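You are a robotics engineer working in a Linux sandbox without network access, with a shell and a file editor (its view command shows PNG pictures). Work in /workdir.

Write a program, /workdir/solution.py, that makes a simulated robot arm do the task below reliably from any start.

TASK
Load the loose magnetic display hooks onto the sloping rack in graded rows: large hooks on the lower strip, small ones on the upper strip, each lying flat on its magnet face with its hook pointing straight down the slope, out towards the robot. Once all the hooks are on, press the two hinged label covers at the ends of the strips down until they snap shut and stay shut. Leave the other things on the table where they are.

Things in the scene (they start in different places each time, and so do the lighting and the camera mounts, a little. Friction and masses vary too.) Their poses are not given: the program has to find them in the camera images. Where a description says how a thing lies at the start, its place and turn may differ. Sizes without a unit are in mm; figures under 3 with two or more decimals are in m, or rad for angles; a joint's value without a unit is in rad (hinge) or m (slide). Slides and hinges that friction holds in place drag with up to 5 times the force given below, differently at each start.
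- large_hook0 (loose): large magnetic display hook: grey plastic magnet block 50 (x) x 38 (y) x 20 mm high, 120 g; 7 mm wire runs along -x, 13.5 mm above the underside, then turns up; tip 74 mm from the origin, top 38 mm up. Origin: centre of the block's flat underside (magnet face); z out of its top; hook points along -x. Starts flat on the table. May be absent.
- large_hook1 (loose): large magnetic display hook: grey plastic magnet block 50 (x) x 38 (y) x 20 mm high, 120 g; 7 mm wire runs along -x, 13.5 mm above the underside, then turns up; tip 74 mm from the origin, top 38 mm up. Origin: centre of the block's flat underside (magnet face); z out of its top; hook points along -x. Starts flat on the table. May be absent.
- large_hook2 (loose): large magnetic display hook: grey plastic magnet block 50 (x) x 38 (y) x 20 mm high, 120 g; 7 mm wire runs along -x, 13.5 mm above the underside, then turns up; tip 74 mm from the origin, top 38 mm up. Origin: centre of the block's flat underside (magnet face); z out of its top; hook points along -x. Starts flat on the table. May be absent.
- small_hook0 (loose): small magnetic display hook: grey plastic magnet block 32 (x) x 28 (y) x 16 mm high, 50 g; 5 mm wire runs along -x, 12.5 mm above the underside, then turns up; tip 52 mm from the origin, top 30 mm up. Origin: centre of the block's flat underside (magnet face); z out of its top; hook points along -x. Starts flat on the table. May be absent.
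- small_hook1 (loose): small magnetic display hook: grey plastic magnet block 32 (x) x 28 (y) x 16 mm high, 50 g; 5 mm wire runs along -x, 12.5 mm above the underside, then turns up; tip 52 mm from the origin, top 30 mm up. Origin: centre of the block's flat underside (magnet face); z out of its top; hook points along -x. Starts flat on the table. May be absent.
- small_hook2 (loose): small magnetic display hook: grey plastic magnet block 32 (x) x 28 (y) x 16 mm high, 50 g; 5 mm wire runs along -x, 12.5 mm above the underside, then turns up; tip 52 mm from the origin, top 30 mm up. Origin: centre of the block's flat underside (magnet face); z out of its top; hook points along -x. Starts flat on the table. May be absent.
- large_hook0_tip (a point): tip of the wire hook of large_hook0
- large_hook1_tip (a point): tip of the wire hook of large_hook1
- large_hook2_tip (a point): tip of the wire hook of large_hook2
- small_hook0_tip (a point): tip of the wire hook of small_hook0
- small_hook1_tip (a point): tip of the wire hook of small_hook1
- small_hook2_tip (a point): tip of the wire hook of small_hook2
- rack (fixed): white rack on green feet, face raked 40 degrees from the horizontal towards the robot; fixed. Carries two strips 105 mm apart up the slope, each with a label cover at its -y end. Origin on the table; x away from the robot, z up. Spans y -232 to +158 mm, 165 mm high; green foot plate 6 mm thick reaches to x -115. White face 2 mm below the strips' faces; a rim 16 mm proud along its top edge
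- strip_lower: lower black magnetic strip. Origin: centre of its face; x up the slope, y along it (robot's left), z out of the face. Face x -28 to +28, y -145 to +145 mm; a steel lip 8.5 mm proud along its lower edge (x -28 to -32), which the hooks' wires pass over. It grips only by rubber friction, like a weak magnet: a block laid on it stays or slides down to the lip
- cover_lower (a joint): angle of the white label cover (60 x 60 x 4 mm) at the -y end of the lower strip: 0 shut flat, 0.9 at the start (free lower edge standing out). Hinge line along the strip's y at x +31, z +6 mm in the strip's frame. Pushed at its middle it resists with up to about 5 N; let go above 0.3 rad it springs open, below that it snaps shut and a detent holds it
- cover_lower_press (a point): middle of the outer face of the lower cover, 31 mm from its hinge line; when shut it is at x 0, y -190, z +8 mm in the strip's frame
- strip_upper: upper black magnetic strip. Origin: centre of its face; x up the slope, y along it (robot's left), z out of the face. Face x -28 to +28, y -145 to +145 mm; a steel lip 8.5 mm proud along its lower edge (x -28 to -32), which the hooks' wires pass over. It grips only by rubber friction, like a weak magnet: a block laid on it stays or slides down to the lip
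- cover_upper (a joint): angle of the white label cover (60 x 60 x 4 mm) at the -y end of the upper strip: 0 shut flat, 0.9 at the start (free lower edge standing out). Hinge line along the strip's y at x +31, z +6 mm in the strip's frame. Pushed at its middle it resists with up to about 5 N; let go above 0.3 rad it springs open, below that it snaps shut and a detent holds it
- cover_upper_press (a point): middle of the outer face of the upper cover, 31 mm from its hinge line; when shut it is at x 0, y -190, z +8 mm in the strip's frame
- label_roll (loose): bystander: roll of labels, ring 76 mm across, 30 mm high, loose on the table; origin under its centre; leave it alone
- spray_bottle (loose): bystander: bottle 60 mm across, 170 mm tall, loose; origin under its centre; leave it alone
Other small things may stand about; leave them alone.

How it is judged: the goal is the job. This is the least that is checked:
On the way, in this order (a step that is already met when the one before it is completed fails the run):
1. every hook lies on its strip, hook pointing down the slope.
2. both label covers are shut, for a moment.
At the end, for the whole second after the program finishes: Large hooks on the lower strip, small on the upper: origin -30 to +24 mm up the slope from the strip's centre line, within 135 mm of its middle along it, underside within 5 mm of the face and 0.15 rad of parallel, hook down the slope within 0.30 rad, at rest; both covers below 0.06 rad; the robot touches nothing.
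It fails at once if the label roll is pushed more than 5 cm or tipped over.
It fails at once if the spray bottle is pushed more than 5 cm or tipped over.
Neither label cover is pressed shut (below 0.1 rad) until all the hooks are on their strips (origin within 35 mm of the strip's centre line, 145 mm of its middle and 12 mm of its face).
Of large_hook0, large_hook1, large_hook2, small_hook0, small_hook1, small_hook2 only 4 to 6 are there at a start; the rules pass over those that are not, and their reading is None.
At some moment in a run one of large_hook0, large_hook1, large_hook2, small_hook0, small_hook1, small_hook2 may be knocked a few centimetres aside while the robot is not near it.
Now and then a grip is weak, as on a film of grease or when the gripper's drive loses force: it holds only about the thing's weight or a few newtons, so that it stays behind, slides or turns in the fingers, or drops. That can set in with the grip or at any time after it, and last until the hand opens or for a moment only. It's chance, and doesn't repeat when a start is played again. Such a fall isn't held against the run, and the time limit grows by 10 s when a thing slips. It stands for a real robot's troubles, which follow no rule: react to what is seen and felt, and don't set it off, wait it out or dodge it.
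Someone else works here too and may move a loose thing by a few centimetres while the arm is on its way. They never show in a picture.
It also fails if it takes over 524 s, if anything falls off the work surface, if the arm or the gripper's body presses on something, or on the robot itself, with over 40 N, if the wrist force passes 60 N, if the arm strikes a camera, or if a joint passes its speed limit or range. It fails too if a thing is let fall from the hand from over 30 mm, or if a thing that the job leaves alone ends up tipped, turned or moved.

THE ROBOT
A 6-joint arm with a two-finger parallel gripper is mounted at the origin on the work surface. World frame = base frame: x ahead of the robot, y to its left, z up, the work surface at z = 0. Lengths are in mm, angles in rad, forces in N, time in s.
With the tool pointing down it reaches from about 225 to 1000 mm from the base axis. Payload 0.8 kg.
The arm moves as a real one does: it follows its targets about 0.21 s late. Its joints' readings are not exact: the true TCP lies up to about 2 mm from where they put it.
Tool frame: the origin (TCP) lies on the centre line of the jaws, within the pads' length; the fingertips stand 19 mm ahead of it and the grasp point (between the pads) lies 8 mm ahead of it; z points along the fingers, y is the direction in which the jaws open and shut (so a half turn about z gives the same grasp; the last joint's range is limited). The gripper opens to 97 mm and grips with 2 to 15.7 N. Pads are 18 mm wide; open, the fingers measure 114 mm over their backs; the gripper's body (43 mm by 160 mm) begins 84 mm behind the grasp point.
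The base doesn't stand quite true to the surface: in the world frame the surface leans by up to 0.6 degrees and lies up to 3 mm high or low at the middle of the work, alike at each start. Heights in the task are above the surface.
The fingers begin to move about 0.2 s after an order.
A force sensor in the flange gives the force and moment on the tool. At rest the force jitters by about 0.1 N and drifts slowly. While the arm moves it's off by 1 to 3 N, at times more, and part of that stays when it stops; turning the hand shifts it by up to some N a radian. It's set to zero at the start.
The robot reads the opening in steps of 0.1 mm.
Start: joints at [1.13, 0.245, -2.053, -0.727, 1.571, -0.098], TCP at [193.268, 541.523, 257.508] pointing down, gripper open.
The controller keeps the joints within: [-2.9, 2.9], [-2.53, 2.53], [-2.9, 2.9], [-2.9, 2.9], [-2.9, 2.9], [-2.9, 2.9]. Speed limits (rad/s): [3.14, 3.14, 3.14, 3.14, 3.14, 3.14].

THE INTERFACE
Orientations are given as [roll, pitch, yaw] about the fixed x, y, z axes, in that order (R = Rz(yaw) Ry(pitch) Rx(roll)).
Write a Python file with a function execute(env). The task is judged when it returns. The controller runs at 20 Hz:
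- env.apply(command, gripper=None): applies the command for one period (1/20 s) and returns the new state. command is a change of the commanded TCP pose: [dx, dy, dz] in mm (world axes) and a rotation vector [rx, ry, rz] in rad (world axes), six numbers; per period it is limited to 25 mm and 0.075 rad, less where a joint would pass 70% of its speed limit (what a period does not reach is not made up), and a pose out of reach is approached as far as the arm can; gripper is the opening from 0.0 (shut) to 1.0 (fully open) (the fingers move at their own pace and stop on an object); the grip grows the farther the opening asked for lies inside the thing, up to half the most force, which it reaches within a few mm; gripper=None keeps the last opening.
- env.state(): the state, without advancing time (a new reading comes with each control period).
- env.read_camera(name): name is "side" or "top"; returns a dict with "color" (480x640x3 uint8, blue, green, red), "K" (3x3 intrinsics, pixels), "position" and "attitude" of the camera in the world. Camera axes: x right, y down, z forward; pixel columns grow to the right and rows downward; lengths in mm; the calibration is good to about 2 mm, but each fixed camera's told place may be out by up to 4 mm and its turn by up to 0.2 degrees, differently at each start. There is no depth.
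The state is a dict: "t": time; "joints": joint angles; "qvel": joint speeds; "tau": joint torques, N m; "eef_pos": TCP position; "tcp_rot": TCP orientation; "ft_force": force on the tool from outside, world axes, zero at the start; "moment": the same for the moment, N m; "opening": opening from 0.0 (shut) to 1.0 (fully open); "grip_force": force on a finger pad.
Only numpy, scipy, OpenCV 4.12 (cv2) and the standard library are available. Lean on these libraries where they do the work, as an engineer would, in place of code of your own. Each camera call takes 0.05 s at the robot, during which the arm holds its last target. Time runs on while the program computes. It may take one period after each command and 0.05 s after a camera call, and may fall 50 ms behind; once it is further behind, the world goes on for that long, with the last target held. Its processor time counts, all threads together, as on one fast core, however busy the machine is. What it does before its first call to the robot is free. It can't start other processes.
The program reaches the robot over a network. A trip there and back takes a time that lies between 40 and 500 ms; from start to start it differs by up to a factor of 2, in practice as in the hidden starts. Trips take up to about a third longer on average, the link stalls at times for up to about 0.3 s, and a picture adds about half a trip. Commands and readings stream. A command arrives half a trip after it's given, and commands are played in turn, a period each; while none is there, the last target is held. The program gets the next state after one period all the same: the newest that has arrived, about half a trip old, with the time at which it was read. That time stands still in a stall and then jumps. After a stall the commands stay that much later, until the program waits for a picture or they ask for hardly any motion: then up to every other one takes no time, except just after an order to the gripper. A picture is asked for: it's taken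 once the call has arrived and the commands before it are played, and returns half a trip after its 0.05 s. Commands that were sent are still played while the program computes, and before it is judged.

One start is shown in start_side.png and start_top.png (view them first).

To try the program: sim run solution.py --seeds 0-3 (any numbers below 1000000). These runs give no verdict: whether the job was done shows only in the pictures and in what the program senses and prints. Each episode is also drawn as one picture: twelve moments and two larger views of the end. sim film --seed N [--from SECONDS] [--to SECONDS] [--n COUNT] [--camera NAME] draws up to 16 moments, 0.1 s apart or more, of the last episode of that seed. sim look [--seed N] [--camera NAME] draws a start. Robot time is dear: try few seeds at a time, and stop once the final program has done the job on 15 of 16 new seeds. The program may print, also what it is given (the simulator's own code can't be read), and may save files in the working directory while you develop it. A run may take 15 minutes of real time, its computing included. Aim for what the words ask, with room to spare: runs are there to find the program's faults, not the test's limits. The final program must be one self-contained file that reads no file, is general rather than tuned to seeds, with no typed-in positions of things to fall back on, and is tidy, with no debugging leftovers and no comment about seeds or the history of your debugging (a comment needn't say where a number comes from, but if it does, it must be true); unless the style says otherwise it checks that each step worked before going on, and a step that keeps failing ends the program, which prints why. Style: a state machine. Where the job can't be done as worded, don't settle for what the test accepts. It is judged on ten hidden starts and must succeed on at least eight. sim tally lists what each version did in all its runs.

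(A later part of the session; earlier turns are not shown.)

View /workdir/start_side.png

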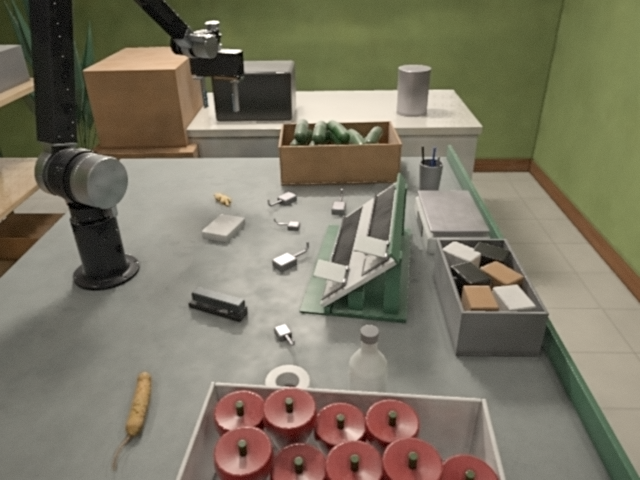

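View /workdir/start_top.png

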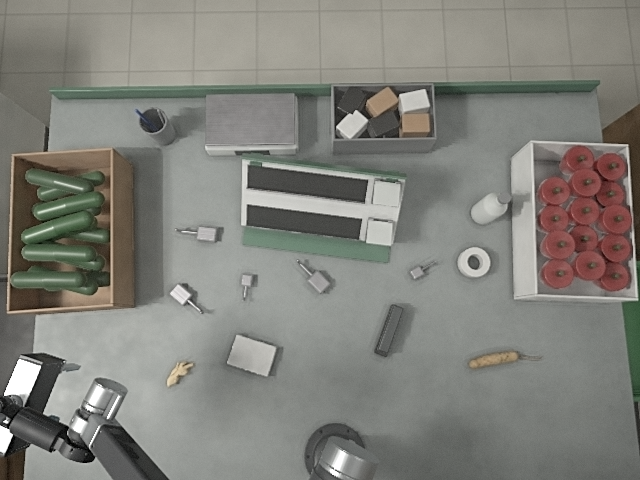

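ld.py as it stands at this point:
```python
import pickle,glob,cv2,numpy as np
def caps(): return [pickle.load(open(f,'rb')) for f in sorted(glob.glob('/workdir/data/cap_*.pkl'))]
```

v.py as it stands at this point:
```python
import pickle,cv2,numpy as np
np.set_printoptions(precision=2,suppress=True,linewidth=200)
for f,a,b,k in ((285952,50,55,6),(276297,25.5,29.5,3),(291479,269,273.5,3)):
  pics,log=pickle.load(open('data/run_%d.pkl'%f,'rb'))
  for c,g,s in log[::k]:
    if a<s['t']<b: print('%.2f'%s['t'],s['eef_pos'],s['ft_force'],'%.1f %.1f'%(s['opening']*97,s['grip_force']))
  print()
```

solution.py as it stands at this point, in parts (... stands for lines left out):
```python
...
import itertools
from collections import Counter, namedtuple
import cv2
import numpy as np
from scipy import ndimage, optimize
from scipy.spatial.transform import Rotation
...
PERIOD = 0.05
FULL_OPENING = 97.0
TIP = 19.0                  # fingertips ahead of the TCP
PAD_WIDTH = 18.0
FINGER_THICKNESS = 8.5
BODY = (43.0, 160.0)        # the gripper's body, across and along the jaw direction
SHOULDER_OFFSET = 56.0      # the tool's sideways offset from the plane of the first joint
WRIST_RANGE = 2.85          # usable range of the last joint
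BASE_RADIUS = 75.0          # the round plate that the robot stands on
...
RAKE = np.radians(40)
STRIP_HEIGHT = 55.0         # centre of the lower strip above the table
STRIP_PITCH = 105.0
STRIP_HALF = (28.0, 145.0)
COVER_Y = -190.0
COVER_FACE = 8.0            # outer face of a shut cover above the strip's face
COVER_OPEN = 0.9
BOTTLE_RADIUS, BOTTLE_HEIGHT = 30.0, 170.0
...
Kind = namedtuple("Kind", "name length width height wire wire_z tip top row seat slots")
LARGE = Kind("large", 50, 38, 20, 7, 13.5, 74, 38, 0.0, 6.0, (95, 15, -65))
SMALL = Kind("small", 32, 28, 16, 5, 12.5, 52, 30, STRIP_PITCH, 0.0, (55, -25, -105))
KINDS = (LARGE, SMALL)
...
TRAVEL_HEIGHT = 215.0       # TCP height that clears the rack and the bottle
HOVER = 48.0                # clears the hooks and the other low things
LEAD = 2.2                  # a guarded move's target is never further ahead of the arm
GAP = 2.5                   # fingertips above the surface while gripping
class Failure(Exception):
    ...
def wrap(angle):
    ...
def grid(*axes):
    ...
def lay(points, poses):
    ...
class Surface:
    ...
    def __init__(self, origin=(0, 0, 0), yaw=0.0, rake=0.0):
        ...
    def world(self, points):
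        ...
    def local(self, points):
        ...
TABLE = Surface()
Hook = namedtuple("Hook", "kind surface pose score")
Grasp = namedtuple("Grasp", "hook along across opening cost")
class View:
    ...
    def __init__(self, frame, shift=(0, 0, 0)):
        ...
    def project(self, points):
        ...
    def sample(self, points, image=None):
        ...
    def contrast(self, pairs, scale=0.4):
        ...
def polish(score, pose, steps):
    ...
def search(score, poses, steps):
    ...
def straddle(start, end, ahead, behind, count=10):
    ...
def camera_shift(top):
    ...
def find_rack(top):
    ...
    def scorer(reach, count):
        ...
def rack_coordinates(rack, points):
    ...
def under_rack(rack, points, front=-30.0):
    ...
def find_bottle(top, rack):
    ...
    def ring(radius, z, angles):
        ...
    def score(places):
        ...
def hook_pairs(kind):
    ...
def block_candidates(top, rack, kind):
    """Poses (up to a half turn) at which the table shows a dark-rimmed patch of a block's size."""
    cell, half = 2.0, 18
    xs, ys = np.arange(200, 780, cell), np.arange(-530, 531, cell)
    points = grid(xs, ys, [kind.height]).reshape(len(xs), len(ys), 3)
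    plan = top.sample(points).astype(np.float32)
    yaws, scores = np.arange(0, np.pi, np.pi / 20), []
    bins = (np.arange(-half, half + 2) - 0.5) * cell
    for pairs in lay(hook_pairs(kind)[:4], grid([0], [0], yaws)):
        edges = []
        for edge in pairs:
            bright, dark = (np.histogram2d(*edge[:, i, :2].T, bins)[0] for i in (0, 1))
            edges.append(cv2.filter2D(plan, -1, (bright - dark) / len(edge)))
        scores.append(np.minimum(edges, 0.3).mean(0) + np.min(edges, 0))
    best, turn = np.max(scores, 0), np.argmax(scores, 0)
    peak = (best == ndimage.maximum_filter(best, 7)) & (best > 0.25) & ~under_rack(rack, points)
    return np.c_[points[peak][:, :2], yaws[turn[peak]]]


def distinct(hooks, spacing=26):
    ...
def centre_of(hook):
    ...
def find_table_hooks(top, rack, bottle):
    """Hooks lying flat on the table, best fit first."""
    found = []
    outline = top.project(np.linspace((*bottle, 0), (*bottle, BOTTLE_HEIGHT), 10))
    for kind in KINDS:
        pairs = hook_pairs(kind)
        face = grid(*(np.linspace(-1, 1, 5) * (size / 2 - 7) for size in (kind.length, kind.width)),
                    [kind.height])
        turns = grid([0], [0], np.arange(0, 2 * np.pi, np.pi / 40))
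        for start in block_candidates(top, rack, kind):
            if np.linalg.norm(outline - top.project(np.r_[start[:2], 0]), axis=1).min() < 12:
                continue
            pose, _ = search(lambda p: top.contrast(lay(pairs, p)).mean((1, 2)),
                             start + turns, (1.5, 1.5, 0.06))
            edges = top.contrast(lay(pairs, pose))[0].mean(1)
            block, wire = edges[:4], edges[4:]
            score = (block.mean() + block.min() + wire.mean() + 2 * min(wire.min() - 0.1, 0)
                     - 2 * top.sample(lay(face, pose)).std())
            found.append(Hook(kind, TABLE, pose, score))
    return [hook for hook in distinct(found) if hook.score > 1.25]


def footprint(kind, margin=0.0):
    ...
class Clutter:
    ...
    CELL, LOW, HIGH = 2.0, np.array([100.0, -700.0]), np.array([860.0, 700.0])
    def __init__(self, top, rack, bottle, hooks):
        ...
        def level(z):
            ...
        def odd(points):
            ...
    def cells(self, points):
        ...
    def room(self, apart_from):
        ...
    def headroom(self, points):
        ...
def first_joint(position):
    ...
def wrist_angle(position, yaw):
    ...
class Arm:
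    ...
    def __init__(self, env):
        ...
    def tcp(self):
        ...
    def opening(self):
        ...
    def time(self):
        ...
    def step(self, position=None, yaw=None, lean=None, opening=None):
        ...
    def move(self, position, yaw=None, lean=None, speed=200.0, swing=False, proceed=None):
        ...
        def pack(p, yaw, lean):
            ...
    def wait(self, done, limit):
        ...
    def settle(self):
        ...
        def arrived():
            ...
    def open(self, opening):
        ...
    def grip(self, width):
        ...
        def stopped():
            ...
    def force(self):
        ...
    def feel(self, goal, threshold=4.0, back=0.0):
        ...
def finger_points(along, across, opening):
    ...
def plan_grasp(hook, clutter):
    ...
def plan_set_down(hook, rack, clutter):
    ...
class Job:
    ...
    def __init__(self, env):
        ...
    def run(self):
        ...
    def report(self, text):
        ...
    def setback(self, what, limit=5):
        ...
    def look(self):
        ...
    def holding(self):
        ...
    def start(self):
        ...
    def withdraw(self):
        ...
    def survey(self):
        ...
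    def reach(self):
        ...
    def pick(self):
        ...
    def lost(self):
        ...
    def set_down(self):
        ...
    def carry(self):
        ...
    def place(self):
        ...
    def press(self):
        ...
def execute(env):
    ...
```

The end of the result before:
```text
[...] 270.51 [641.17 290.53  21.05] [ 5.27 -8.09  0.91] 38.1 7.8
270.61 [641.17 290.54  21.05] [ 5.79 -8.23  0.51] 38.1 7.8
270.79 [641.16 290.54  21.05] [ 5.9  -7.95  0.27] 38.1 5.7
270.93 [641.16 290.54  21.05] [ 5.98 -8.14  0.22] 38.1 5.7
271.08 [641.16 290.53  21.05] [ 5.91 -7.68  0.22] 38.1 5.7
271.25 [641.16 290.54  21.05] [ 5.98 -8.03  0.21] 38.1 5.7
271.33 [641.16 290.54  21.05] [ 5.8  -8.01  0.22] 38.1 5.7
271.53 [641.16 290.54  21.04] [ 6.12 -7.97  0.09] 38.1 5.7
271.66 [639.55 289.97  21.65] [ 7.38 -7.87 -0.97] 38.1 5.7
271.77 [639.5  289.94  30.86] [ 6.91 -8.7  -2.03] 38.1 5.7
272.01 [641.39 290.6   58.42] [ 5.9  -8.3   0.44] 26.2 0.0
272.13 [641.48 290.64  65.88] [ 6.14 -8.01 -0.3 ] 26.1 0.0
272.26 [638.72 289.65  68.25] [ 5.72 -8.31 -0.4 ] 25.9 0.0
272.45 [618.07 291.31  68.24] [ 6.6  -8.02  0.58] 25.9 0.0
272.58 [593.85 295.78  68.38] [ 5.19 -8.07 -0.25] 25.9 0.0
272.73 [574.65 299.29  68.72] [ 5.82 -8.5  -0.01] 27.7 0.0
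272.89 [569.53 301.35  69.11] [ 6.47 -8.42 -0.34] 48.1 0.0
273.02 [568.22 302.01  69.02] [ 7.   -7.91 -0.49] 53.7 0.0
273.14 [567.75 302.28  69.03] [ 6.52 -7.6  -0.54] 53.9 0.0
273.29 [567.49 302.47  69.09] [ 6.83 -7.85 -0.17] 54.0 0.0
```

```bash
cd /workdir; cat > v.py <<'E'
import re
src=open('solution.py').read().replace('hook.score > 1.25','hook.score > 0.8'); exec(src)
from ld import caps
from multiprocessing import Pool
cv2.setNumThreads(1)
np.set_printoptions(precision=2,suppress=True,linewidth=200)
C=caps()
def one(i):
    f=C[i]['top'][0]; sh=camera_shift(View(f)); T=View(f,sh); rk=find_rack(T); b=find_bottle(T,rk); H=find_table_hooks(T,rk,b); out=[]
    hue=np.log(T.color+10); hue-=hue.mean(2,keepdims=True); hue=cv2.GaussianBlur(hue-np.median(hue[200:400,150:500],(0,1)),(0,0),1.5); hue=np.linalg.norm(hue,axis=2)
    g=cv2.GaussianBlur(T.shade,(0,0),.8); g=np.hypot(cv2.Sobel(g,-1,1,0),cv2.Sobel(g,-1,0,1))/8
    for h in H:
        k=h.kind; a,bb=k.length/2+18,k.width/2+18
        ring=np.r_[np.linspace((a,-bb,10),(a,bb,10),8),np.linspace((-a,bb,10),(a,bb,10),8),np.linspace((-a,-bb,10),(a,-bb,10),8),np.linspace((-a,20,10),(-k.tip,20,10),6),np.linspace((-a,-20,10),(-k.tip,-20,10),6)]
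        W=grid(np.linspace(-k.length/2-6,-k.tip+4,8),np.linspace(-5,5,5),[k.wire_z+2])
        we=T.sample(lay(W,h.pose),g).reshape(8,5).mean(1)
        u=T.project(centre_of(h)).astype(int)
        out.append((h.score,i,k.name,h.pose,T.sample(lay(footprint(k)+(0,0,15),h.pose),hue).mean(),np.percentile(T.sample(lay(ring,h.pose),g),60),np.sort(we)[1],T.color[max(u[1]-32,0):u[1]+32,u[0]-32:u[0]+32]))
    return out,(i,sh[:2],rk.origin[:2],round(rk.yaw,2),b,sum(h.score>1.3 for h in H))
with Pool(4) as p: R=p.map(one,range(len(C)))
for r in R[16:]: print(*r[1])
A=sorted([x for r in R for x in r[0]],key=lambda x:x[0]); T=[]
for x in A:
    if x[0]<1.7: print('%.2f'%x[0],*x[1:4],'hue %.3f ring %.3f wire %.3f'%x[4:7]); t=cv2.resize(x[7],(192,192),interpolation=cv2.INTER_CUBIC).clip(0,255).astype(np.uint8); cv2.putText(t,'%.2f'%x[0],(0,14),0,.6,(0,0,255)); T.append(t)
B=np.array([x[4:7] for x in A if x[0]>=1.7]); print(len(B),np.percentile(B,[0,2,50,98,100],0)*100)
while len(T)%9: T.append(T[0]*0)
cv2.imwrite('pics/z.png',np.vstack([np.hstack(T[i:i+9]) for i in range(0,len(T),9)]))
E
python3 v.py
```

View /workdir/pics/z.png

```text
16 [ 4.13 -3.81] [ 551.15 -107.42] -0.06 [ 590.23 -408.42] 3
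17 [2.52 2.83] [579.16 -16.21] -0.07 [ 596.43 -421.09] 5
18 [-0.14 -2.17] [574.19  67.54] -0.14 [ 657.52 -387.77] 6
19 [-2.86 -2.64] [575.63  97.88] -0.14 [ 624.   -393.58] 6
20 [1.09 4.07] [582.76  49.32] -0.02 [ 648.98 -391.41] 5
21 [1.65 0.52] [570.63 -62.51] 0.01 [ 675.77 -414.91] 6
22 [-2.57 -4.85] [578.18 -30.92] -0.14 [ 609.95 -393.43] 6
23 [0.45 1.95] [501.19 177.59] -0.14 [409.27 247.02] 4
24 [ 3.77 -4.99] [503.31  31.86] -0.03 [ 608.94 -415.74] 4
25 [ 4.28 -2.06] [577.55 -26.65] 0.02 [ 653.43 -379.55] 5
26 [-2.01  3.24] [577.36 -55.61] -0.07 [ 622.76 -398.85] 6
27 [3.4  0.16] [572.63 -56.66] -0.06 [ 611.53 -418.16] 6
28 [ 4.38 -2.91] [486.18  25.77] -0.15 [ 741.7  -351.69] 5
29 [3.12 1.04] [579.23 -21.56] -0.0 [ 615.94 -372.07] 5
30 [-4.92 -0.64] [550.64 117.2 ] -0.04 [ 613.3  -381.31] 6
31 [0.44 0.98] [570.2  158.78] -0.09 [ 614.35 -420.48] 4
32 [ 2.78 -5.34] [548.56 186.72] 0.07 [ 621.63 -393.29] 6
33 [ 1.2  -1.24] [557.06  32.97] -0.1 [ 613.89 -423.07] 5
34 [1.24 2.76] [541.26  95.9 ] 0.08 [ 615.31 -390.81] 4
35 [ 1.16 -0.61] [574.68  32.44] 0.09 [ 658.51 -379.1 ] 6
36 [2.79 2.34] [562.67  70.98] -0.05 [ 644.36 -425.66] 5
37 [-1.91  3.03] [571.84  65.8 ] 0.03 [ 636.97 -389.92] 4
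38 [0.87 1.65] [572.92  30.87] -0.08 [ 618.97 -366.96] 6
39 [ 0.04 -3.22] [577.8  62. ] 0.0 [ 666.37 -415.24] 5
40 [4.83 2.81] [516.8 113.9] -0.15 [ 592.44 -393.82] 5
41 [ 3.65 -3.42] [584.97 172.22] 0.05 [ 655.39 -416.53] 6
42 [ 1.38 -0.17] [563.32  39.46] 0.02 [ 648.12 -418.67] 5
43 [ 2.45 -0.59] [577.79  84.06] 0.06 [ 659.9  -389.89] 5
44 [-2.62  1.64] [562.59  86.15] -0.08 [ 594.64 -358.26] 6
45 [-3.35  3.46] [580.34  17.57] 0.06 [ 631.77 -349.57] 6
46 [-1.52  1.17] [567.14 -65.15] 0.01 [ 613.27 -371.88] 4
47 [-2.78 -5.32] [560.52 -19.23] -0.14 [ 627.57 -389.69] 6
0.80 35 small [776.51 264.08   1.72] hue 0.013 ring 0.025 wire 0.120
0.80 19 small [ 544.34 -533.84    6.02] hue 0.085 ring 0.070 wire 0.212
0.80 46 small [459.88 427.77   7.91] hue 0.005 ring 0.011 wire 0.061
0.81 18 small [ 230.   -141.07    1.68] hue 0.026 ring 0.027 wire 0.099
0.81 17 small [776.52 142.43   4.6 ] hue 0.018 ring 0.087 wire 0.217
0.81 2 small [ 756.7  -199.97    4.41] hue 0.077 ring 0.031 wire 0.068
0.82 0 small [ 226.97 -446.81    1.44] hue 0.166 ring 0.011 wire 0.029
0.82 14 small [767.26 173.46   6.31] hue 0.033 ring 0.026 wire 0.198
0.82 13 small [513.26 110.7    5.73] hue 0.091 ring 0.035 wire 0.104
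0.84 2 small [ 273.56 -214.81    3.71] hue 0.035 ring 0.026 wire 0.092
0.84 29 small [ 384.3  -528.36    7.6 ] hue 0.022 ring 0.086 wire 0.116
0.85 23 small [775.23 138.91   4.56] hue 0.015 ring 0.076 wire 0.147
0.88 34 small [ 399.89 -528.89    3.28] hue 0.033 ring 0.037 wire 0.133
0.90 21 small [777.49 262.     1.6 ] hue 0.018 ring 0.059 wire 0.168
0.93 39 small [774.62 260.07   1.76] hue 0.027 ring 0.067 wire 0.157
0.95 46 large [775.93 132.23   4.67] hue 0.013 ring 0.048 wire 0.175
0.95 17 large [ 395.12 -528.45    3.24] hue 0.051 ring 0.023 wire 0.134
0.96 16 small [527.31  97.9    4.81] hue 0.007 ring 0.008 wire 0.029
0.97 35 small [206.74 381.65   8.36] hue 0.156 ring 0.013 wire 0.030
0.97 26 small [776.5  143.84   4.56] hue 0.023 ring 0.033 wire 0.203
0.97 43 small [208.24 381.2    8.32] hue 0.160 ring 0.016 wire 0.034
0.98 5 small [208.29 380.01   8.31] hue 0.162 ring 0.016 wire 0.058
0.99 21 small [775.03 140.52   4.5 ] hue 0.017 ring 0.068 wire 0.145
1.01 18 small [208.6  378.05   2.05] hue 0.162 ring 0.014 wire 0.047
1.01 1 small [775.41 265.08   1.75] hue 0.034 ring 0.048 wire 0.144
1.03 42 small [211.94 378.03   2.08] hue 0.158 ring 0.016 wire 0.033
1.03 28 small [ 386.17 -529.86    7.61] hue 0.033 ring 0.039 wire 0.181
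1.04 8 small [208.97 380.39   8.3 ] hue 0.161 ring 0.023 wire 0.045
1.04 25 small [210.06 377.96   2.02] hue 0.156 ring 0.015 wire 0.038
1.05 17 small [210.68 378.9    2.02] hue 0.171 ring 0.019 wire 0.035
1.05 14 small [210.44 379.49   2.01] hue 0.145 ring 0.015 wire 0.024
1.05 13 small [194.4  390.11   9.18] hue 0.154 ring 0.015 wire 0.048
1.06 29 small [209.05 378.09   8.3 ] hue 0.163 ring 0.016 wire 0.025
1.08 19 small [208.13 379.36   8.32] hue 0.163 ring 0.019 wire 0.026
1.08 24 small [209.04 380.54   2.05] hue 0.164 ring 0.017 wire 0.040
1.08 26 small [774.48 262.11   1.75] hue 0.028 ring 0.054 wire 0.221
1.09 41 small [211.14 379.13   2.01] hue 0.169 ring 0.018 wire 0.021
1.10 44 small [719.06 256.34   1.57] hue 0.036 ring 0.013 wire 0.084
1.13 28 small [774.75 144.65   4.54] hue 0.028 ring 0.069 wire 0.239
1.13 31 small [209.55 380.17   2.04] hue 0.169 ring 0.016 wire 0.038
1.13 7 small [210.34 378.93   2.03] hue 0.170 ring 0.018 wire 0.037
1.13 28 small [773.31 263.05   1.77] hue 0.038 ring 0.074 wire 0.241
1.13 44 small [209.75 380.89   2.03] hue 0.166 ring 0.014 wire 0.034
1.14 9 small [209.9  380.13   8.31] hue 0.183 ring 0.019 wire 0.031
1.15 26 small [210.28 380.34   2.04] hue 0.179 ring 0.020 wire 0.036
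1.15 47 small [210.09 381.44   2.06] hue 0.169 ring 0.018 wire 0.037
1.15 2 small [208.71 380.21   2.01] hue 0.155 ring 0.017 wire 0.063
1.18 22 small [210.43 381.44   2.05] hue 0.155 ring 0.019 wire 0.039
1.20 23 small [211.36 379.15   2.04] hue 0.166 ring 0.016 wire 0.027
1.20 8 small [773.98 144.66   4.56] hue 0.014 ring 0.036 wire 0.174
1.20 46 small [433.35 -16.42   1.43] hue 0.007 ring 0.016 wire 0.041
1.27 15 small [210.37 380.     2.04] hue 0.164 ring 0.020 wire 0.041
1.27 47 small [774.59 143.04   4.49] hue 0.021 ring 0.119 wire 0.314
1.27 36 small [210.25 380.61   2.06] hue 0.175 ring 0.018 wire 0.027
1.46 3 large [642.96 297.03   6.03] hue 0.008 ring 0.012 wire 0.068
1.47 46 small [544.96 254.47  -0.02] hue 0.006 ring 0.008 wire 0.043
1.50 10 small [418.1  -43.01   4.39] hue 0.009 ring 0.019 wire 0.039
1.54 46 large [ 340.46 -354.03    5.15] hue 0.006 ring 0.011 wire 0.043
1.61 43 small [435.99  98.37   3.22] hue 0.016 ring 0.016 wire 0.060
1.61 16 large [ 421.66 -413.03    4.57] hue 0.007 ring 0.019 wire 0.057
1.64 37 small [ 379.06 -210.67    4.05] hue 0.005 ring 0.011 wire 0.038
1.64 45 small [ 444.75 -170.59    5.66] hue 0.009 ring 0.014 wire 0.033
1.65 10 small [440.64 236.44   5.36] hue 0.008 ring 0.018 wire 0.033
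1.66 17 small [445.44 275.73   2.34] hue 0.003 ring 0.014 wire 0.029
1.67 45 large [507.81 257.29   7.17] hue 0.010 ring 0.019 wire 0.067
1.68 7 small [410.57 140.07   3.24] hue 0.008 ring 0.010 wire 0.032
1.68 45 large [558.97 408.14   1.05] hue 0.011 ring 0.022 wire 0.066
1.68 1 small [ 459.21 -261.66    3.75] hue 0.009 ring 0.015 wire 0.038
1.68 45 small [406.6  183.91   2.74] hue 0.009 ring 0.010 wire 0.030
1.70 43 small [480.62 355.49   0.85] hue 0.015 ring 0.012 wire 0.067
231 [[ 0.21  0.63  2.5 ]
 [ 0.27  0.75  3.29]
 [ 0.95  1.44  7.16]
 [ 1.88  2.68 15.89]
 [ 2.19  5.26 17.82]]
```

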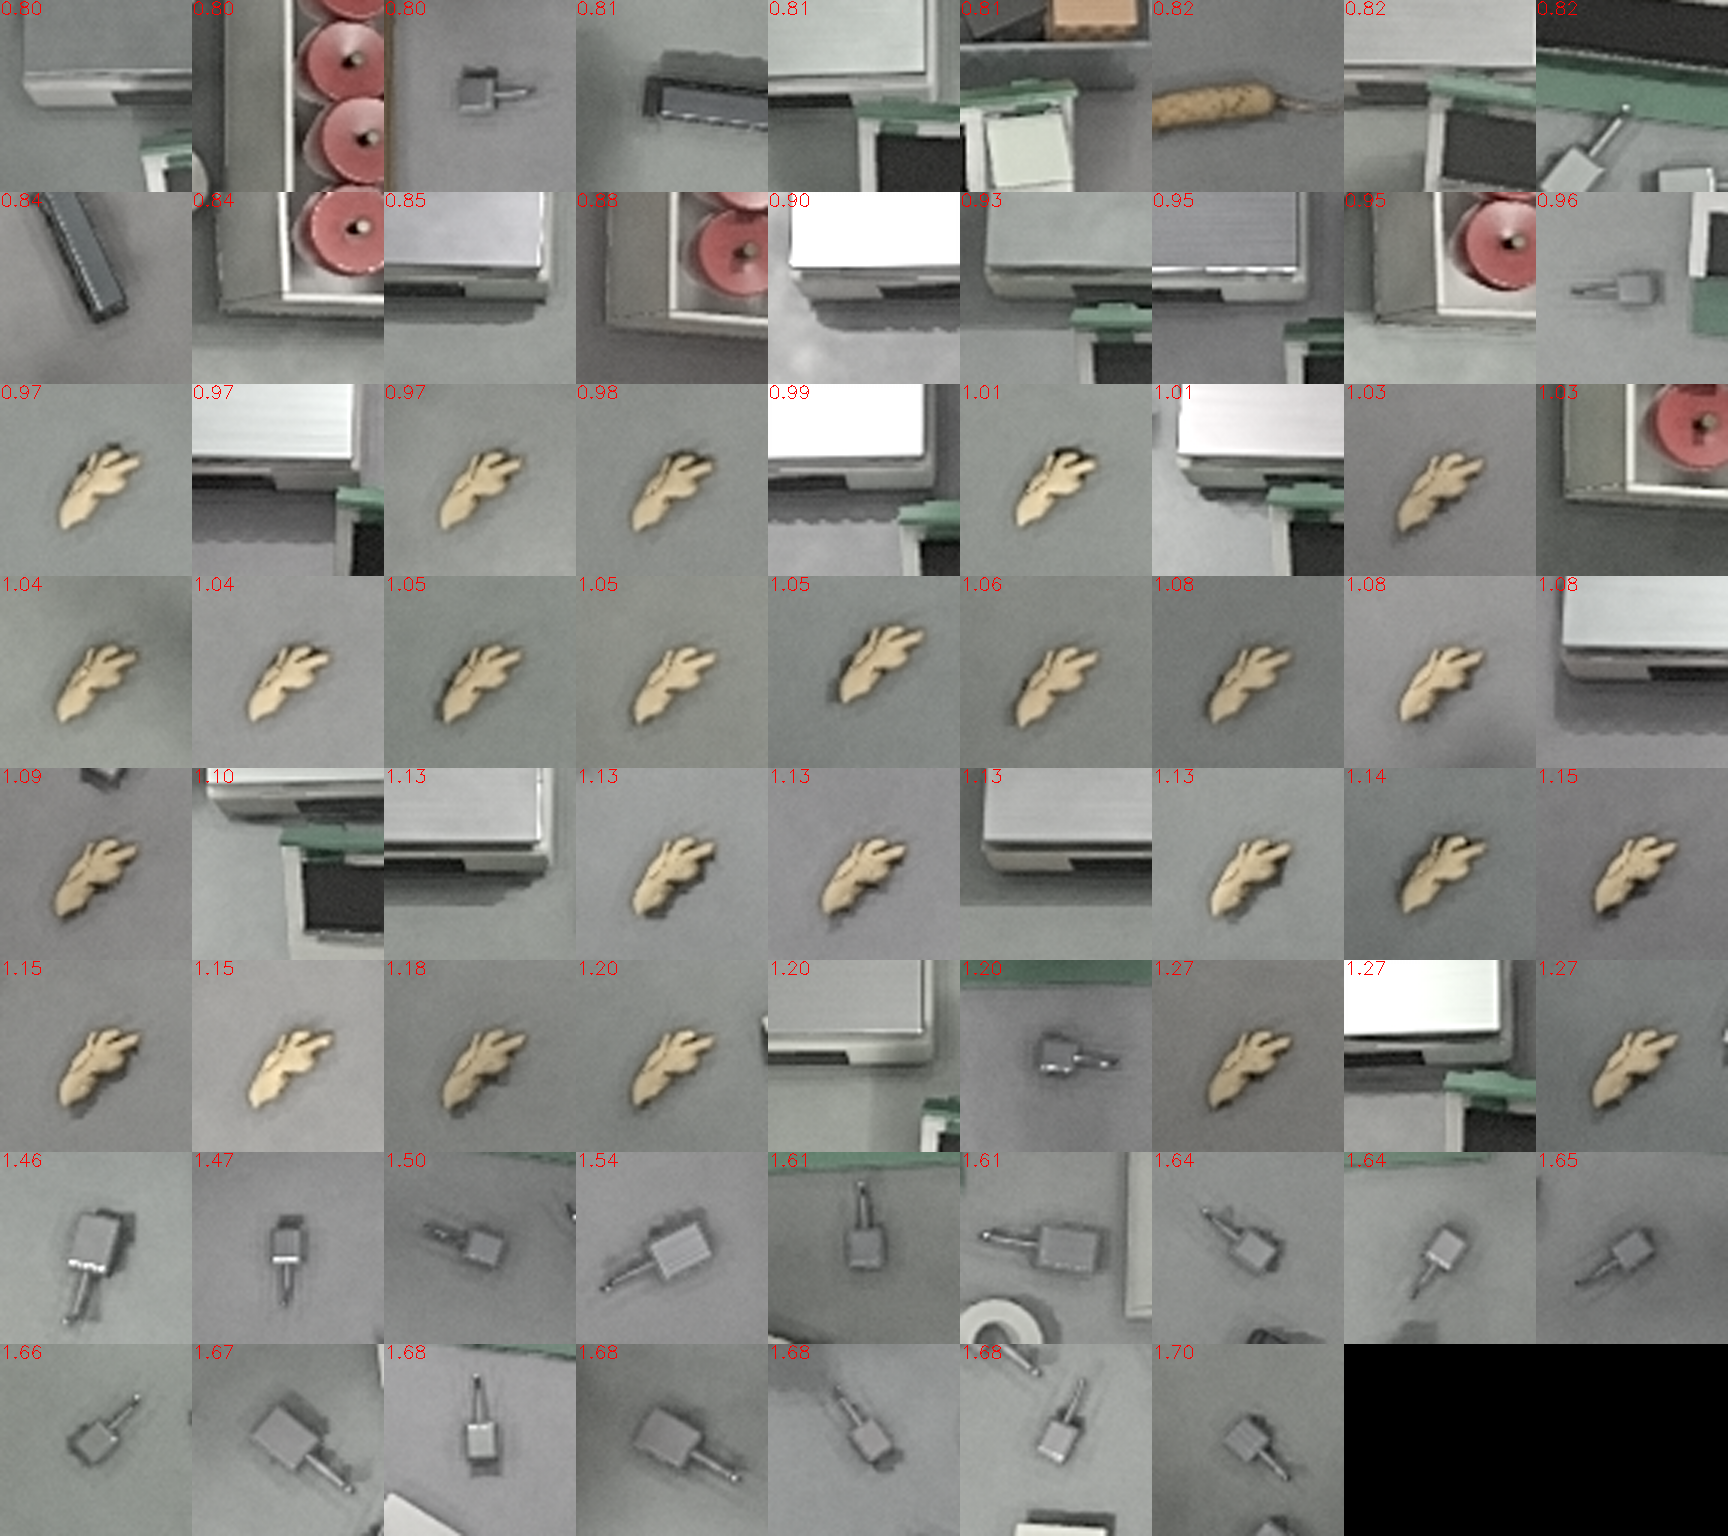

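```bash
cd /workdir; cat > v.py <<'E'
import re,pickle
src=open('solution.py').read().replace('hook.score > 1.25','hook.score > -1').replace('best > 0.25','best > 0.15'); exec(src)
from ld import caps
from multiprocessing import Pool
cv2.setNumThreads(1)
np.set_printoptions(precision=2,suppress=True,linewidth=200)
C=caps()
def one(i):
    f=C[i]['top'][0]; sh=camera_shift(View(f)); T=View(f,sh); rk=find_rack(T); b=find_bottle(T,rk); H=find_table_hooks(T,rk,b); out=[]
    hue=np.log(T.color+10); hue-=hue.mean(2,keepdims=True); hue=cv2.GaussianBlur(hue-np.median(hue[200:400,150:500],(0,1)),(0,0),1.5); hue=np.linalg.norm(hue,axis=2)
    g=cv2.GaussianBlur(T.shade,(0,0),.8); g=np.hypot(cv2.Sobel(g,-1,1,0),cv2.Sobel(g,-1,0,1))/8
    for h in H:
        k=h.kind; a,bb=k.length/2+20,k.width/2+20
        ring=np.r_[np.linspace((a,-bb,10),(a,bb,10),12),np.linspace((-a,bb,10),(a,bb,10),12),np.linspace((-a,-bb,10),(a,-bb,10),12),np.linspace((-a,22,10),(-k.tip-20,22,10),8),np.linspace((-a,-22,10),(-k.tip-20,-22,10),8),np.linspace((-k.tip-22,-22,10),(-k.tip-22,22,10),8)]
        W=grid(np.linspace(-k.length/2-6,-k.tip+4,8),np.linspace(-5,5,5),[k.wire_z+2])
        we=T.sample(lay(W,h.pose),g).reshape(8,5).mean(1); r=T.sample(lay(ring,h.pose),g)
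        e=T.contrast(lay(hook_pairs(k),h.pose),.15)[0].mean(1)
        u=T.project(centre_of(h)).astype(int)
        out.append(dict(s=h.score,i=i,k=k.name,p=h.pose,hue=T.sample(lay(footprint(k)+(0,0,15),h.pose),hue).mean(),rough=np.mean(np.clip((r-.02)/.03,0,1)),we=np.sort(we)[1],e=e,im=T.color[max(u[1]-32,0):u[1]+32,u[0]-32:u[0]+32]))
    return out
with Pool(4) as p: R=p.map(one,range(len(C)))
pickle.dump([x for r in R for x in r],open('data/feat.pk','wb'))
cv2.imwrite('pics/z2.png',np.vstack([np.hstack([C[i][n][0]['color'] for i in (23,28,16)]) for n in ('top','side')]))
E
python3 v.py; cat > v2.py <<'E'
import pickle,numpy as np,cv2
np.set_printoptions(precision=2,suppress=True,linewidth=200)
A=pickle.load(open('data/feat.pk','rb'))
for x in A:
    e=x['e']; x['n']=e[:4].mean()+.5*e[:4].min()+.5*e[4:].mean()+.5*min(x['we']/.03,1)-2*min(x['rough'],.5)-min(20*max(x['hue']-.025,0),1.5)
A.sort(key=lambda x:-x['n']); T=[]
print(len(A),sum(x['s']>1.3 for x in A))
for j,x in enumerate(A):
    if 236<=j<263 or (j>=263 and x['s']>1.3):
        print(j,'%.2f %.2f'%(x['n'],x['s']),x['i'],x['k'],x['p'],x['e'],'hue %.3f rough %.2f we %.3f'%(x['hue'],x['rough'],x['we'])); t=cv2.resize(x['im'],(192,192),interpolation=cv2.INTER_CUBIC).clip(0,255).astype(np.uint8); cv2.putText(t,'%.2f'%x['n'],(0,14),0,.6,(0,0,255)); T.append(t)
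while len(T)%9: T.append(T[0]*0)
cv2.imwrite('pics/z.png',np.vstack([np.hstack(T[i:i+9]) for i in range(0,len(T),9)]))
E
python3 v2.py
```

View /workdir/pics/z.png

View /workdir/pics/z2.png

```text
1743 247
236 1.98 2.17 32 small [455.43 379.36   4.55] [1.   1.   0.99 0.99 0.87 0.75] hue 0.010 rough 0.21 we 0.039
237 1.96 1.79 27 large [477.27 190.05   2.48] [1.   0.98 0.99 0.97 0.75 0.56] hue 0.015 rough 0.17 we 0.042
238 1.95 0.96 16 small [527.31  97.9    4.81] [0.94 0.82 0.8  0.89 0.65 0.18] hue 0.007 rough 0.00 we 0.029
239 1.95 2.17 1 large [403.2  226.47   5.78] [0.96 0.99 0.97 1.   0.99 1.  ] hue 0.012 rough 0.25 we 0.092
240 1.95 1.89 22 large [436.15 -22.46   3.3 ] [1.   0.98 0.98 0.98 0.92 0.7 ] hue 0.010 rough 0.22 we 0.041
241 1.92 2.42 26 large [428.63  -5.56   3.3 ] [1.   0.99 0.99 1.   0.98 1.  ] hue 0.012 rough 0.28 we 0.087
242 1.89 2.53 20 large [636.85 264.28   4.8 ] [1.   1.   1.   1.   1.   0.99] hue 0.008 rough 0.30 we 0.064
243 1.87 2.38 30 large [384.47 267.72   5.61] [1.  0.8 1.  1.  1.  1. ] hue 0.014 rough 0.24 we 0.169
244 1.86 1.84 46 large [428.42 107.64   4.52] [0.87 0.59 0.99 0.99 1.   1.  ] hue 0.008 rough 0.15 we 0.105
245 1.84 1.20 46 small [433.35 -16.42   1.43] [0.88 0.45 1.   0.93 0.78 0.52] hue 0.007 rough 0.01 we 0.041
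246 1.83 2.14 0 large [ 377.09 -202.25    3.21] [1.   0.73 0.98 0.98 1.   1.  ] hue 0.004 rough 0.23 we 0.178
247 1.82 2.62 28 large [ 509.2  -361.85    4.04] [1.   0.98 1.   1.   1.   1.  ] hue 0.012 rough 0.34 we 0.132
248 1.77 1.76 42 small [ 440.24 -202.78    4.31] [0.92 0.59 0.95 1.   0.97 0.99] hue 0.004 rough 0.19 we 0.066
249 1.45 0.80 46 small [459.88 427.77   7.91] [-0.17  0.88  0.76  0.84  0.87  0.96] hue 0.005 rough 0.00 we 0.061
250 1.25 0.77 40 small [ 220.43 -163.13    3.1 ] [0.82 0.27 0.59 0.81 0.31 0.88] hue 0.017 rough 0.15 we 0.072
251 1.20 0.69 12 small [ 251.47 -110.57    2.91] [0.96 0.12 0.7  0.82 0.62 0.65] hue 0.021 rough 0.17 we 0.064
252 1.18 0.68 30 small [ 374.92 -510.76    4.91] [0.41 0.31 0.41 0.95 0.94 0.79] hue 0.019 rough 0.21 we 0.034
253 1.18 0.66 19 small [287.85 110.42   3.81] [0.99 0.2  0.96 0.03 0.81 0.19] hue 0.024 rough 0.06 we 0.074
254 1.18 0.65 34 small [324.06 139.1    6.93] [0.99 0.15 0.07 0.94 0.21 0.79] hue 0.013 rough 0.07 we 0.072
255 1.18 0.56 38 small [299.91 228.84   7.42] [0.99 0.19 0.07 0.98 0.08 0.84] hue 0.021 rough 0.07 we 0.072
256 1.16 0.68 15 small [289.78 139.     3.93] [1.   0.26 0.95 0.08 0.81 0.16] hue 0.003 rough 0.10 we 0.083
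257 1.16 0.60 36 small [280.56 269.2    7.68] [1.   0.11 0.06 0.98 0.11 0.73] hue 0.016 rough 0.06 we 0.078
258 1.16 0.68 22 small [231.94 179.9    2.21] [1.   0.24 0.99 0.02 0.92 0.07] hue 0.021 rough 0.08 we 0.129
259 1.15 0.43 33 small [262.23 241.33   0.83] [ 0.98  0.11  0.94  0.07  0.77 -0.  ] hue 0.016 rough 0.05 we 0.063
260 1.15 0.57 15 small [329.61 206.16   1.27] [0.99 0.19 0.06 0.96 0.08 0.73] hue 0.003 rough 0.07 we 0.080
261 1.14 0.64 32 small [319.43 386.31   3.88] [0.24 0.82 0.99 0.1  0.06 1.  ] hue 0.009 rough 0.10 we 0.094
262 1.14 0.48 45 small [246.74 210.04   3.3 ] [0.98 0.16 0.02 0.91 0.13 0.66] hue 0.022 rough 0.04 we 0.053
```

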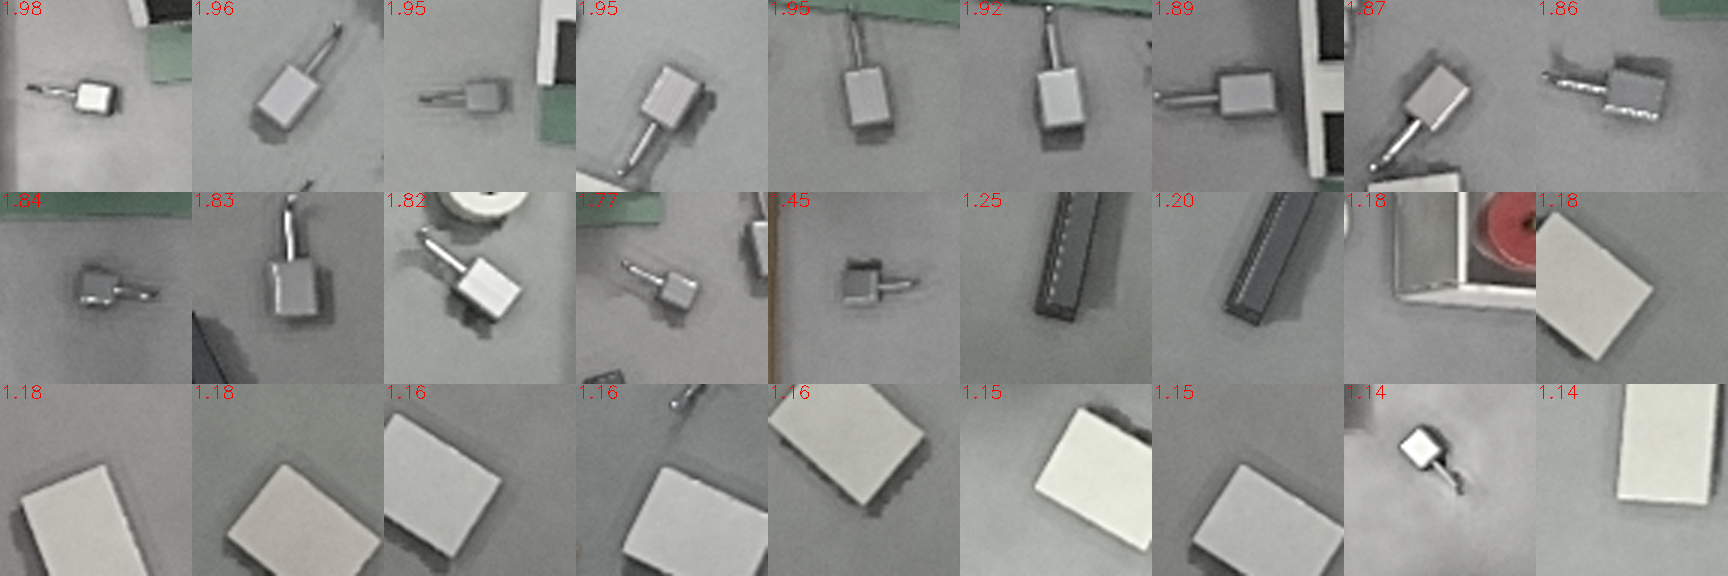

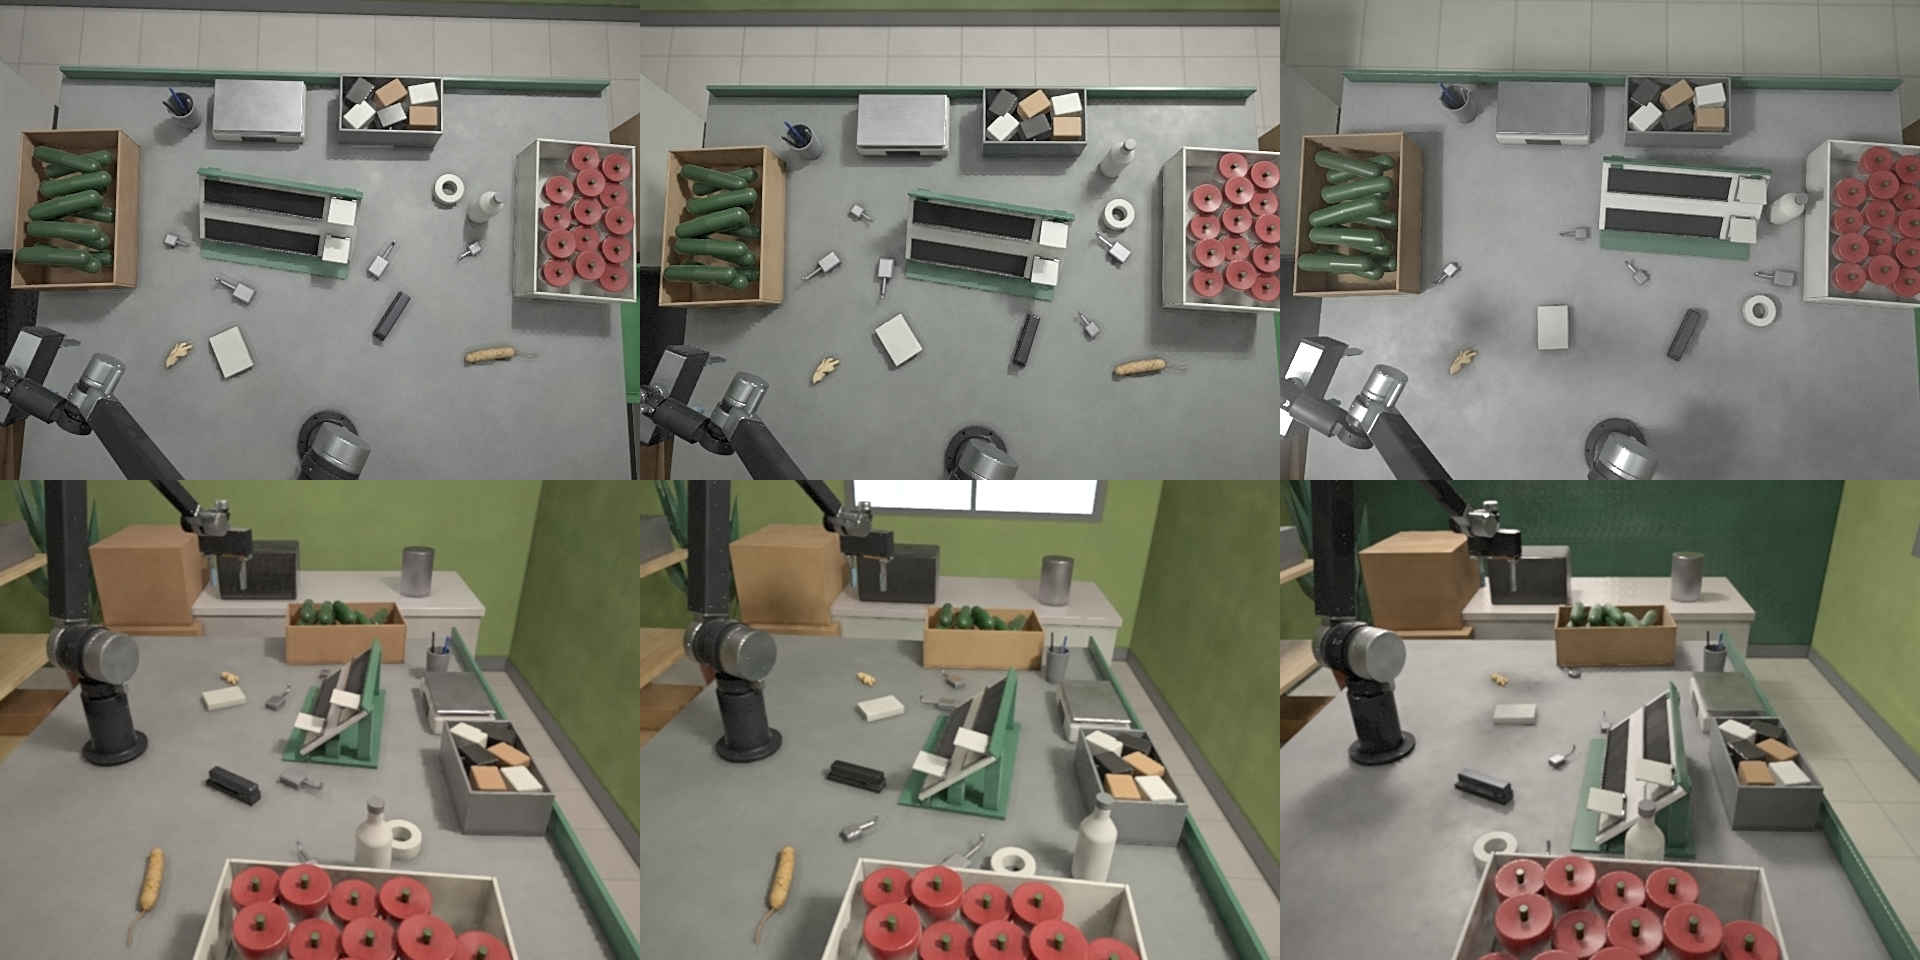

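```bash
cd /workdir; cat > kin.py <<'E'
import pickle,numpy as np
from scipy import optimize
from scipy.spatial.transform import Rotation as R
np.set_printoptions(precision=2,suppress=True,linewidth=200)
def fk(q,p):
    h,a,b,c,d,e,f=p; rz=lambda t:R.from_euler('z',t); ry=lambda t:R.from_euler('y',t)
    A=rz(q[...,0]); x=np.array([0,0,h])+A.apply([0,e,0]); B=A*ry(q[...,1]); x=x+B.apply([0,0,a]); el=x
    C=B*ry(-q[...,2]); x=x+C.apply([0,0,b]); w1=x; D=C*ry(q[...,3]); x=x+D.apply([0,0,c])
    E=D*rz(q[...,4]-np.pi/2 if f>0 else np.pi/2-q[...,4]); x=x+E.apply([d,0,0]); return x,E.apply([1,0,0]),w1
L=pickle.load(open('data/run_291479.pkl','rb'))[1][::20]; L=[l[2] for l in L]+[l[0] for l in pickle.load(open('data/ex1.pkl','rb'))[1][::10]]
Q=np.array([s['joints'] for s in L]);X=np.array([s['eef_pos'] for s in L])
r=min((optimize.least_squares(lambda p:(fk(Q,[*p,f])[0]-X).ravel(),[200,500,500,100,200,56]) for f in(1,-1)),key=lambda r:r.cost)
F=min((1,-1),key=lambda f:abs(fk(Q,[*r.x,f])[0]-X).max()); P=[*r.x,F]; print(P,abs(r.fun).max())
from solution import Surface,RAKE
for rx,ry,yaw in ((486,25,-.15),(470,0,0),(470,-100,.1),(470,200,-.15),(500,178,-.14),(520,-100,.1)):
  rk=Surface((rx,ry,55),yaw,RAKE)
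  for loc in ((6,15,21),(6,15,45),(6,15,70),(6,95,70),(6,-65,70),(20,-190,94),(3,-190,27)):
    p=rk.world(loc); s=optimize.least_squares(lambda q:np.r_[fk(q,P)[0]-p,100*(fk(q,P)[1]+rk.normal)],[0,.8,-2.4,-2.4,1.5]); print((rx,ry,yaw),loc,s.x,fk(s.x,P)[2])
E
python3 kin.py
```

```text
[np.float64(245.50000000000003), np.float64(490.54999999999995), np.float64(408.92999999999995), np.float64(147.54999999999998), np.float64(192.11), np.float64(56.479999999999976), 1] 4.547473508864641e-13
(486, 25, -0.15) (6, 15, 21) [ 0.01  1.03 -2.56 -2.71  1.47] [243.73  58.62 127.97]
(486, 25, -0.15) (6, 15, 45) [ 0.02  1.   -2.61 -2.72  1.46] [228.43  60.12 146.42]
(486, 25, -0.15) (6, 15, 70) [ 0.02  0.95 -2.66 -2.73  1.46] [212.49  61.59 165.65]
(486, 25, -0.15) (6, 95, 70) [ 0.25  0.89 -2.59 -2.56  1.32] [225.   114.92 169.34]
(486, 25, -0.15) (6, -65, 70) [-0.23  0.99 -2.7  -2.82  1.62] [203.99  10.75 164.97]
(486, 25, -0.15) (20, -190, 94) [-0.62  0.84 -2.72 -2.64  1.87] [194.67 -69.2  198.6 ]
(486, 25, -0.15) (3, -190, 27) [-0.58  1.04 -2.6  -2.71  1.84] [222.44 -77.97 135.27]
(470, 0, 0) (6, 15, 21) [-0.12  1.08 -2.61 -2.81  1.65] [225.09  28.97 127.69]
(470, 0, 0) (6, 15, 45) [-0.13  1.05 -2.66 -2.84  1.65] [209.71  29.65 146.12]
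(470, 0, 0) (6, 15, 70) [-0.14  1.02 -2.72 -2.86  1.66] [193.7   30.43 165.32]
(470, 0, 0) (6, 95, 70) [ 0.12  0.98 -2.69 -2.79  1.49] [193.6   81.   165.23]
(470, 0, 0) (6, -65, 70) [-0.39  0.99 -2.72 -2.8   1.82] [198.32 -20.6  169.2 ]
(470, 0, 0) (20, -190, 94) [-0.72  0.76 -2.66 -2.4   2.01] [ 207.69 -107.53  208.38]
(470, 0, 0) (3, -190, 27) [-0.67  0.97 -2.55 -2.53  1.98] [ 234.77 -113.58  143.65]
(470, -100, 0.1) (6, 15, 21) [-0.45  1.04 -2.6  -2.69  1.91] [228.59 -46.61 136.11]
(470, -100, 0.1) (6, 15, 45) [-0.47  1.   -2.66 -2.7   1.92] [213.97 -45.28 155.35]
(470, -100, 0.1) (6, 15, 70) [-0.5   0.95 -2.71 -2.7   1.94] [198.88 -43.63 175.52]
(470, -100, 0.1) (6, 95, 70) [-0.26  1.03 -2.75 -2.88  1.8 ] [185.36   8.44 168.6 ]
(470, -100, 0.1) (6, -65, 70) [-0.68  0.85 -2.64 -2.45  2.04] [ 214.92 -101.3   184.08]
(470, -100, 0.1) (20, -190, 94) [-0.89  0.66 -2.47 -1.99  2.14] [ 236.75 -201.89  225.21]
(470, -100, 0.1) (3, -190, 27) [-0.83  0.86 -2.39 -2.14  2.11] [ 262.4  -205.11  158.89]
(470, 200, -0.15) (6, 15, 21) [ 0.47  0.94 -2.47 -2.44  1.19] [232.57 179.99 138.71]
(470, 200, -0.15) (6, 15, 45) [ 0.49  0.89 -2.51 -2.42  1.18] [218.01 179.59 158.01]
(470, 200, -0.15) (6, 15, 70) [ 0.51  0.83 -2.55 -2.4   1.16] [202.95 178.98 178.23]
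(470, 200, -0.15) (6, 95, 70) [ 0.65  0.78 -2.42 -2.16  1.09] [220.98 240.78 185.44]
(470, 200, -0.15) (6, -65, 70) [ 0.33  0.93 -2.66 -2.66  1.27] [186.18 122.42 171.41]
(470, 200, -0.15) (20, -190, 94) [-0.07  0.99 -2.81 -2.93  1.52] [162.01  45.25 192.36]
(470, 200, -0.15) (3, -190, 27) [-0.08  1.15 -2.68 -2.96  1.52] [191.81  41.66 130.08]
(500, 178, -0.14) (6, 15, 21) [ 0.39  0.94 -2.43 -2.43  1.24] [260.35 166.47 135.42]
(500, 178, -0.14) (6, 15, 45) [ 0.4   0.89 -2.47 -2.42  1.23] [245.51 166.37 154.44]
(500, 178, -0.14) (6, 15, 70) [ 0.42  0.84 -2.52 -2.4   1.22] [230.13 166.1  174.32]
(500, 178, -0.14) (6, 95, 70) [ 0.58  0.79 -2.4  -2.18  1.14] [246.39 227.11 180.69]
(500, 178, -0.14) (6, -65, 70) [ 0.23  0.9  -2.61 -2.61  1.33] [215.54 109.51 168.82]
(500, 178, -0.14) (20, -190, 94) [-0.14  0.9  -2.74 -2.76  1.57] [194.65  29.32 192.19]
(500, 178, -0.14) (3, -190, 27) [-0.14  1.07 -2.61 -2.82  1.57] [224.4   25.12 129.93]
(520, -100, 0.1) (6, 15, 21) [-0.39  0.97 -2.49 -2.53  1.88] [277.12 -53.1  134.34]
(520, -100, 0.1) (6, 15, 45) [-0.41  0.92 -2.54 -2.53  1.89] [262.25 -52.39 153.31]
(520, -100, 0.1) (6, 15, 70) [-0.43  0.87 -2.59 -2.52  1.9 ] [246.84 -51.45 173.16]
(520, -100, 0.1) (6, 95, 70) [-0.23  0.92 -2.63 -2.65  1.78] [234.88   4.01 167.82]
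(520, -100, 0.1) (6, -65, 70) [-0.6   0.82 -2.52 -2.34  2.  ] [ 261.01 -110.72  180.03]
(520, -100, 0.1) (20, -190, 94) [-0.81  0.68 -2.37 -1.96  2.1 ] [ 280.56 -211.23  219.26]
(520, -100, 0.1) (3, -190, 27) [-0.76  0.87 -2.28 -2.08  2.08] [ 307.27 -213.79  153.88]
```

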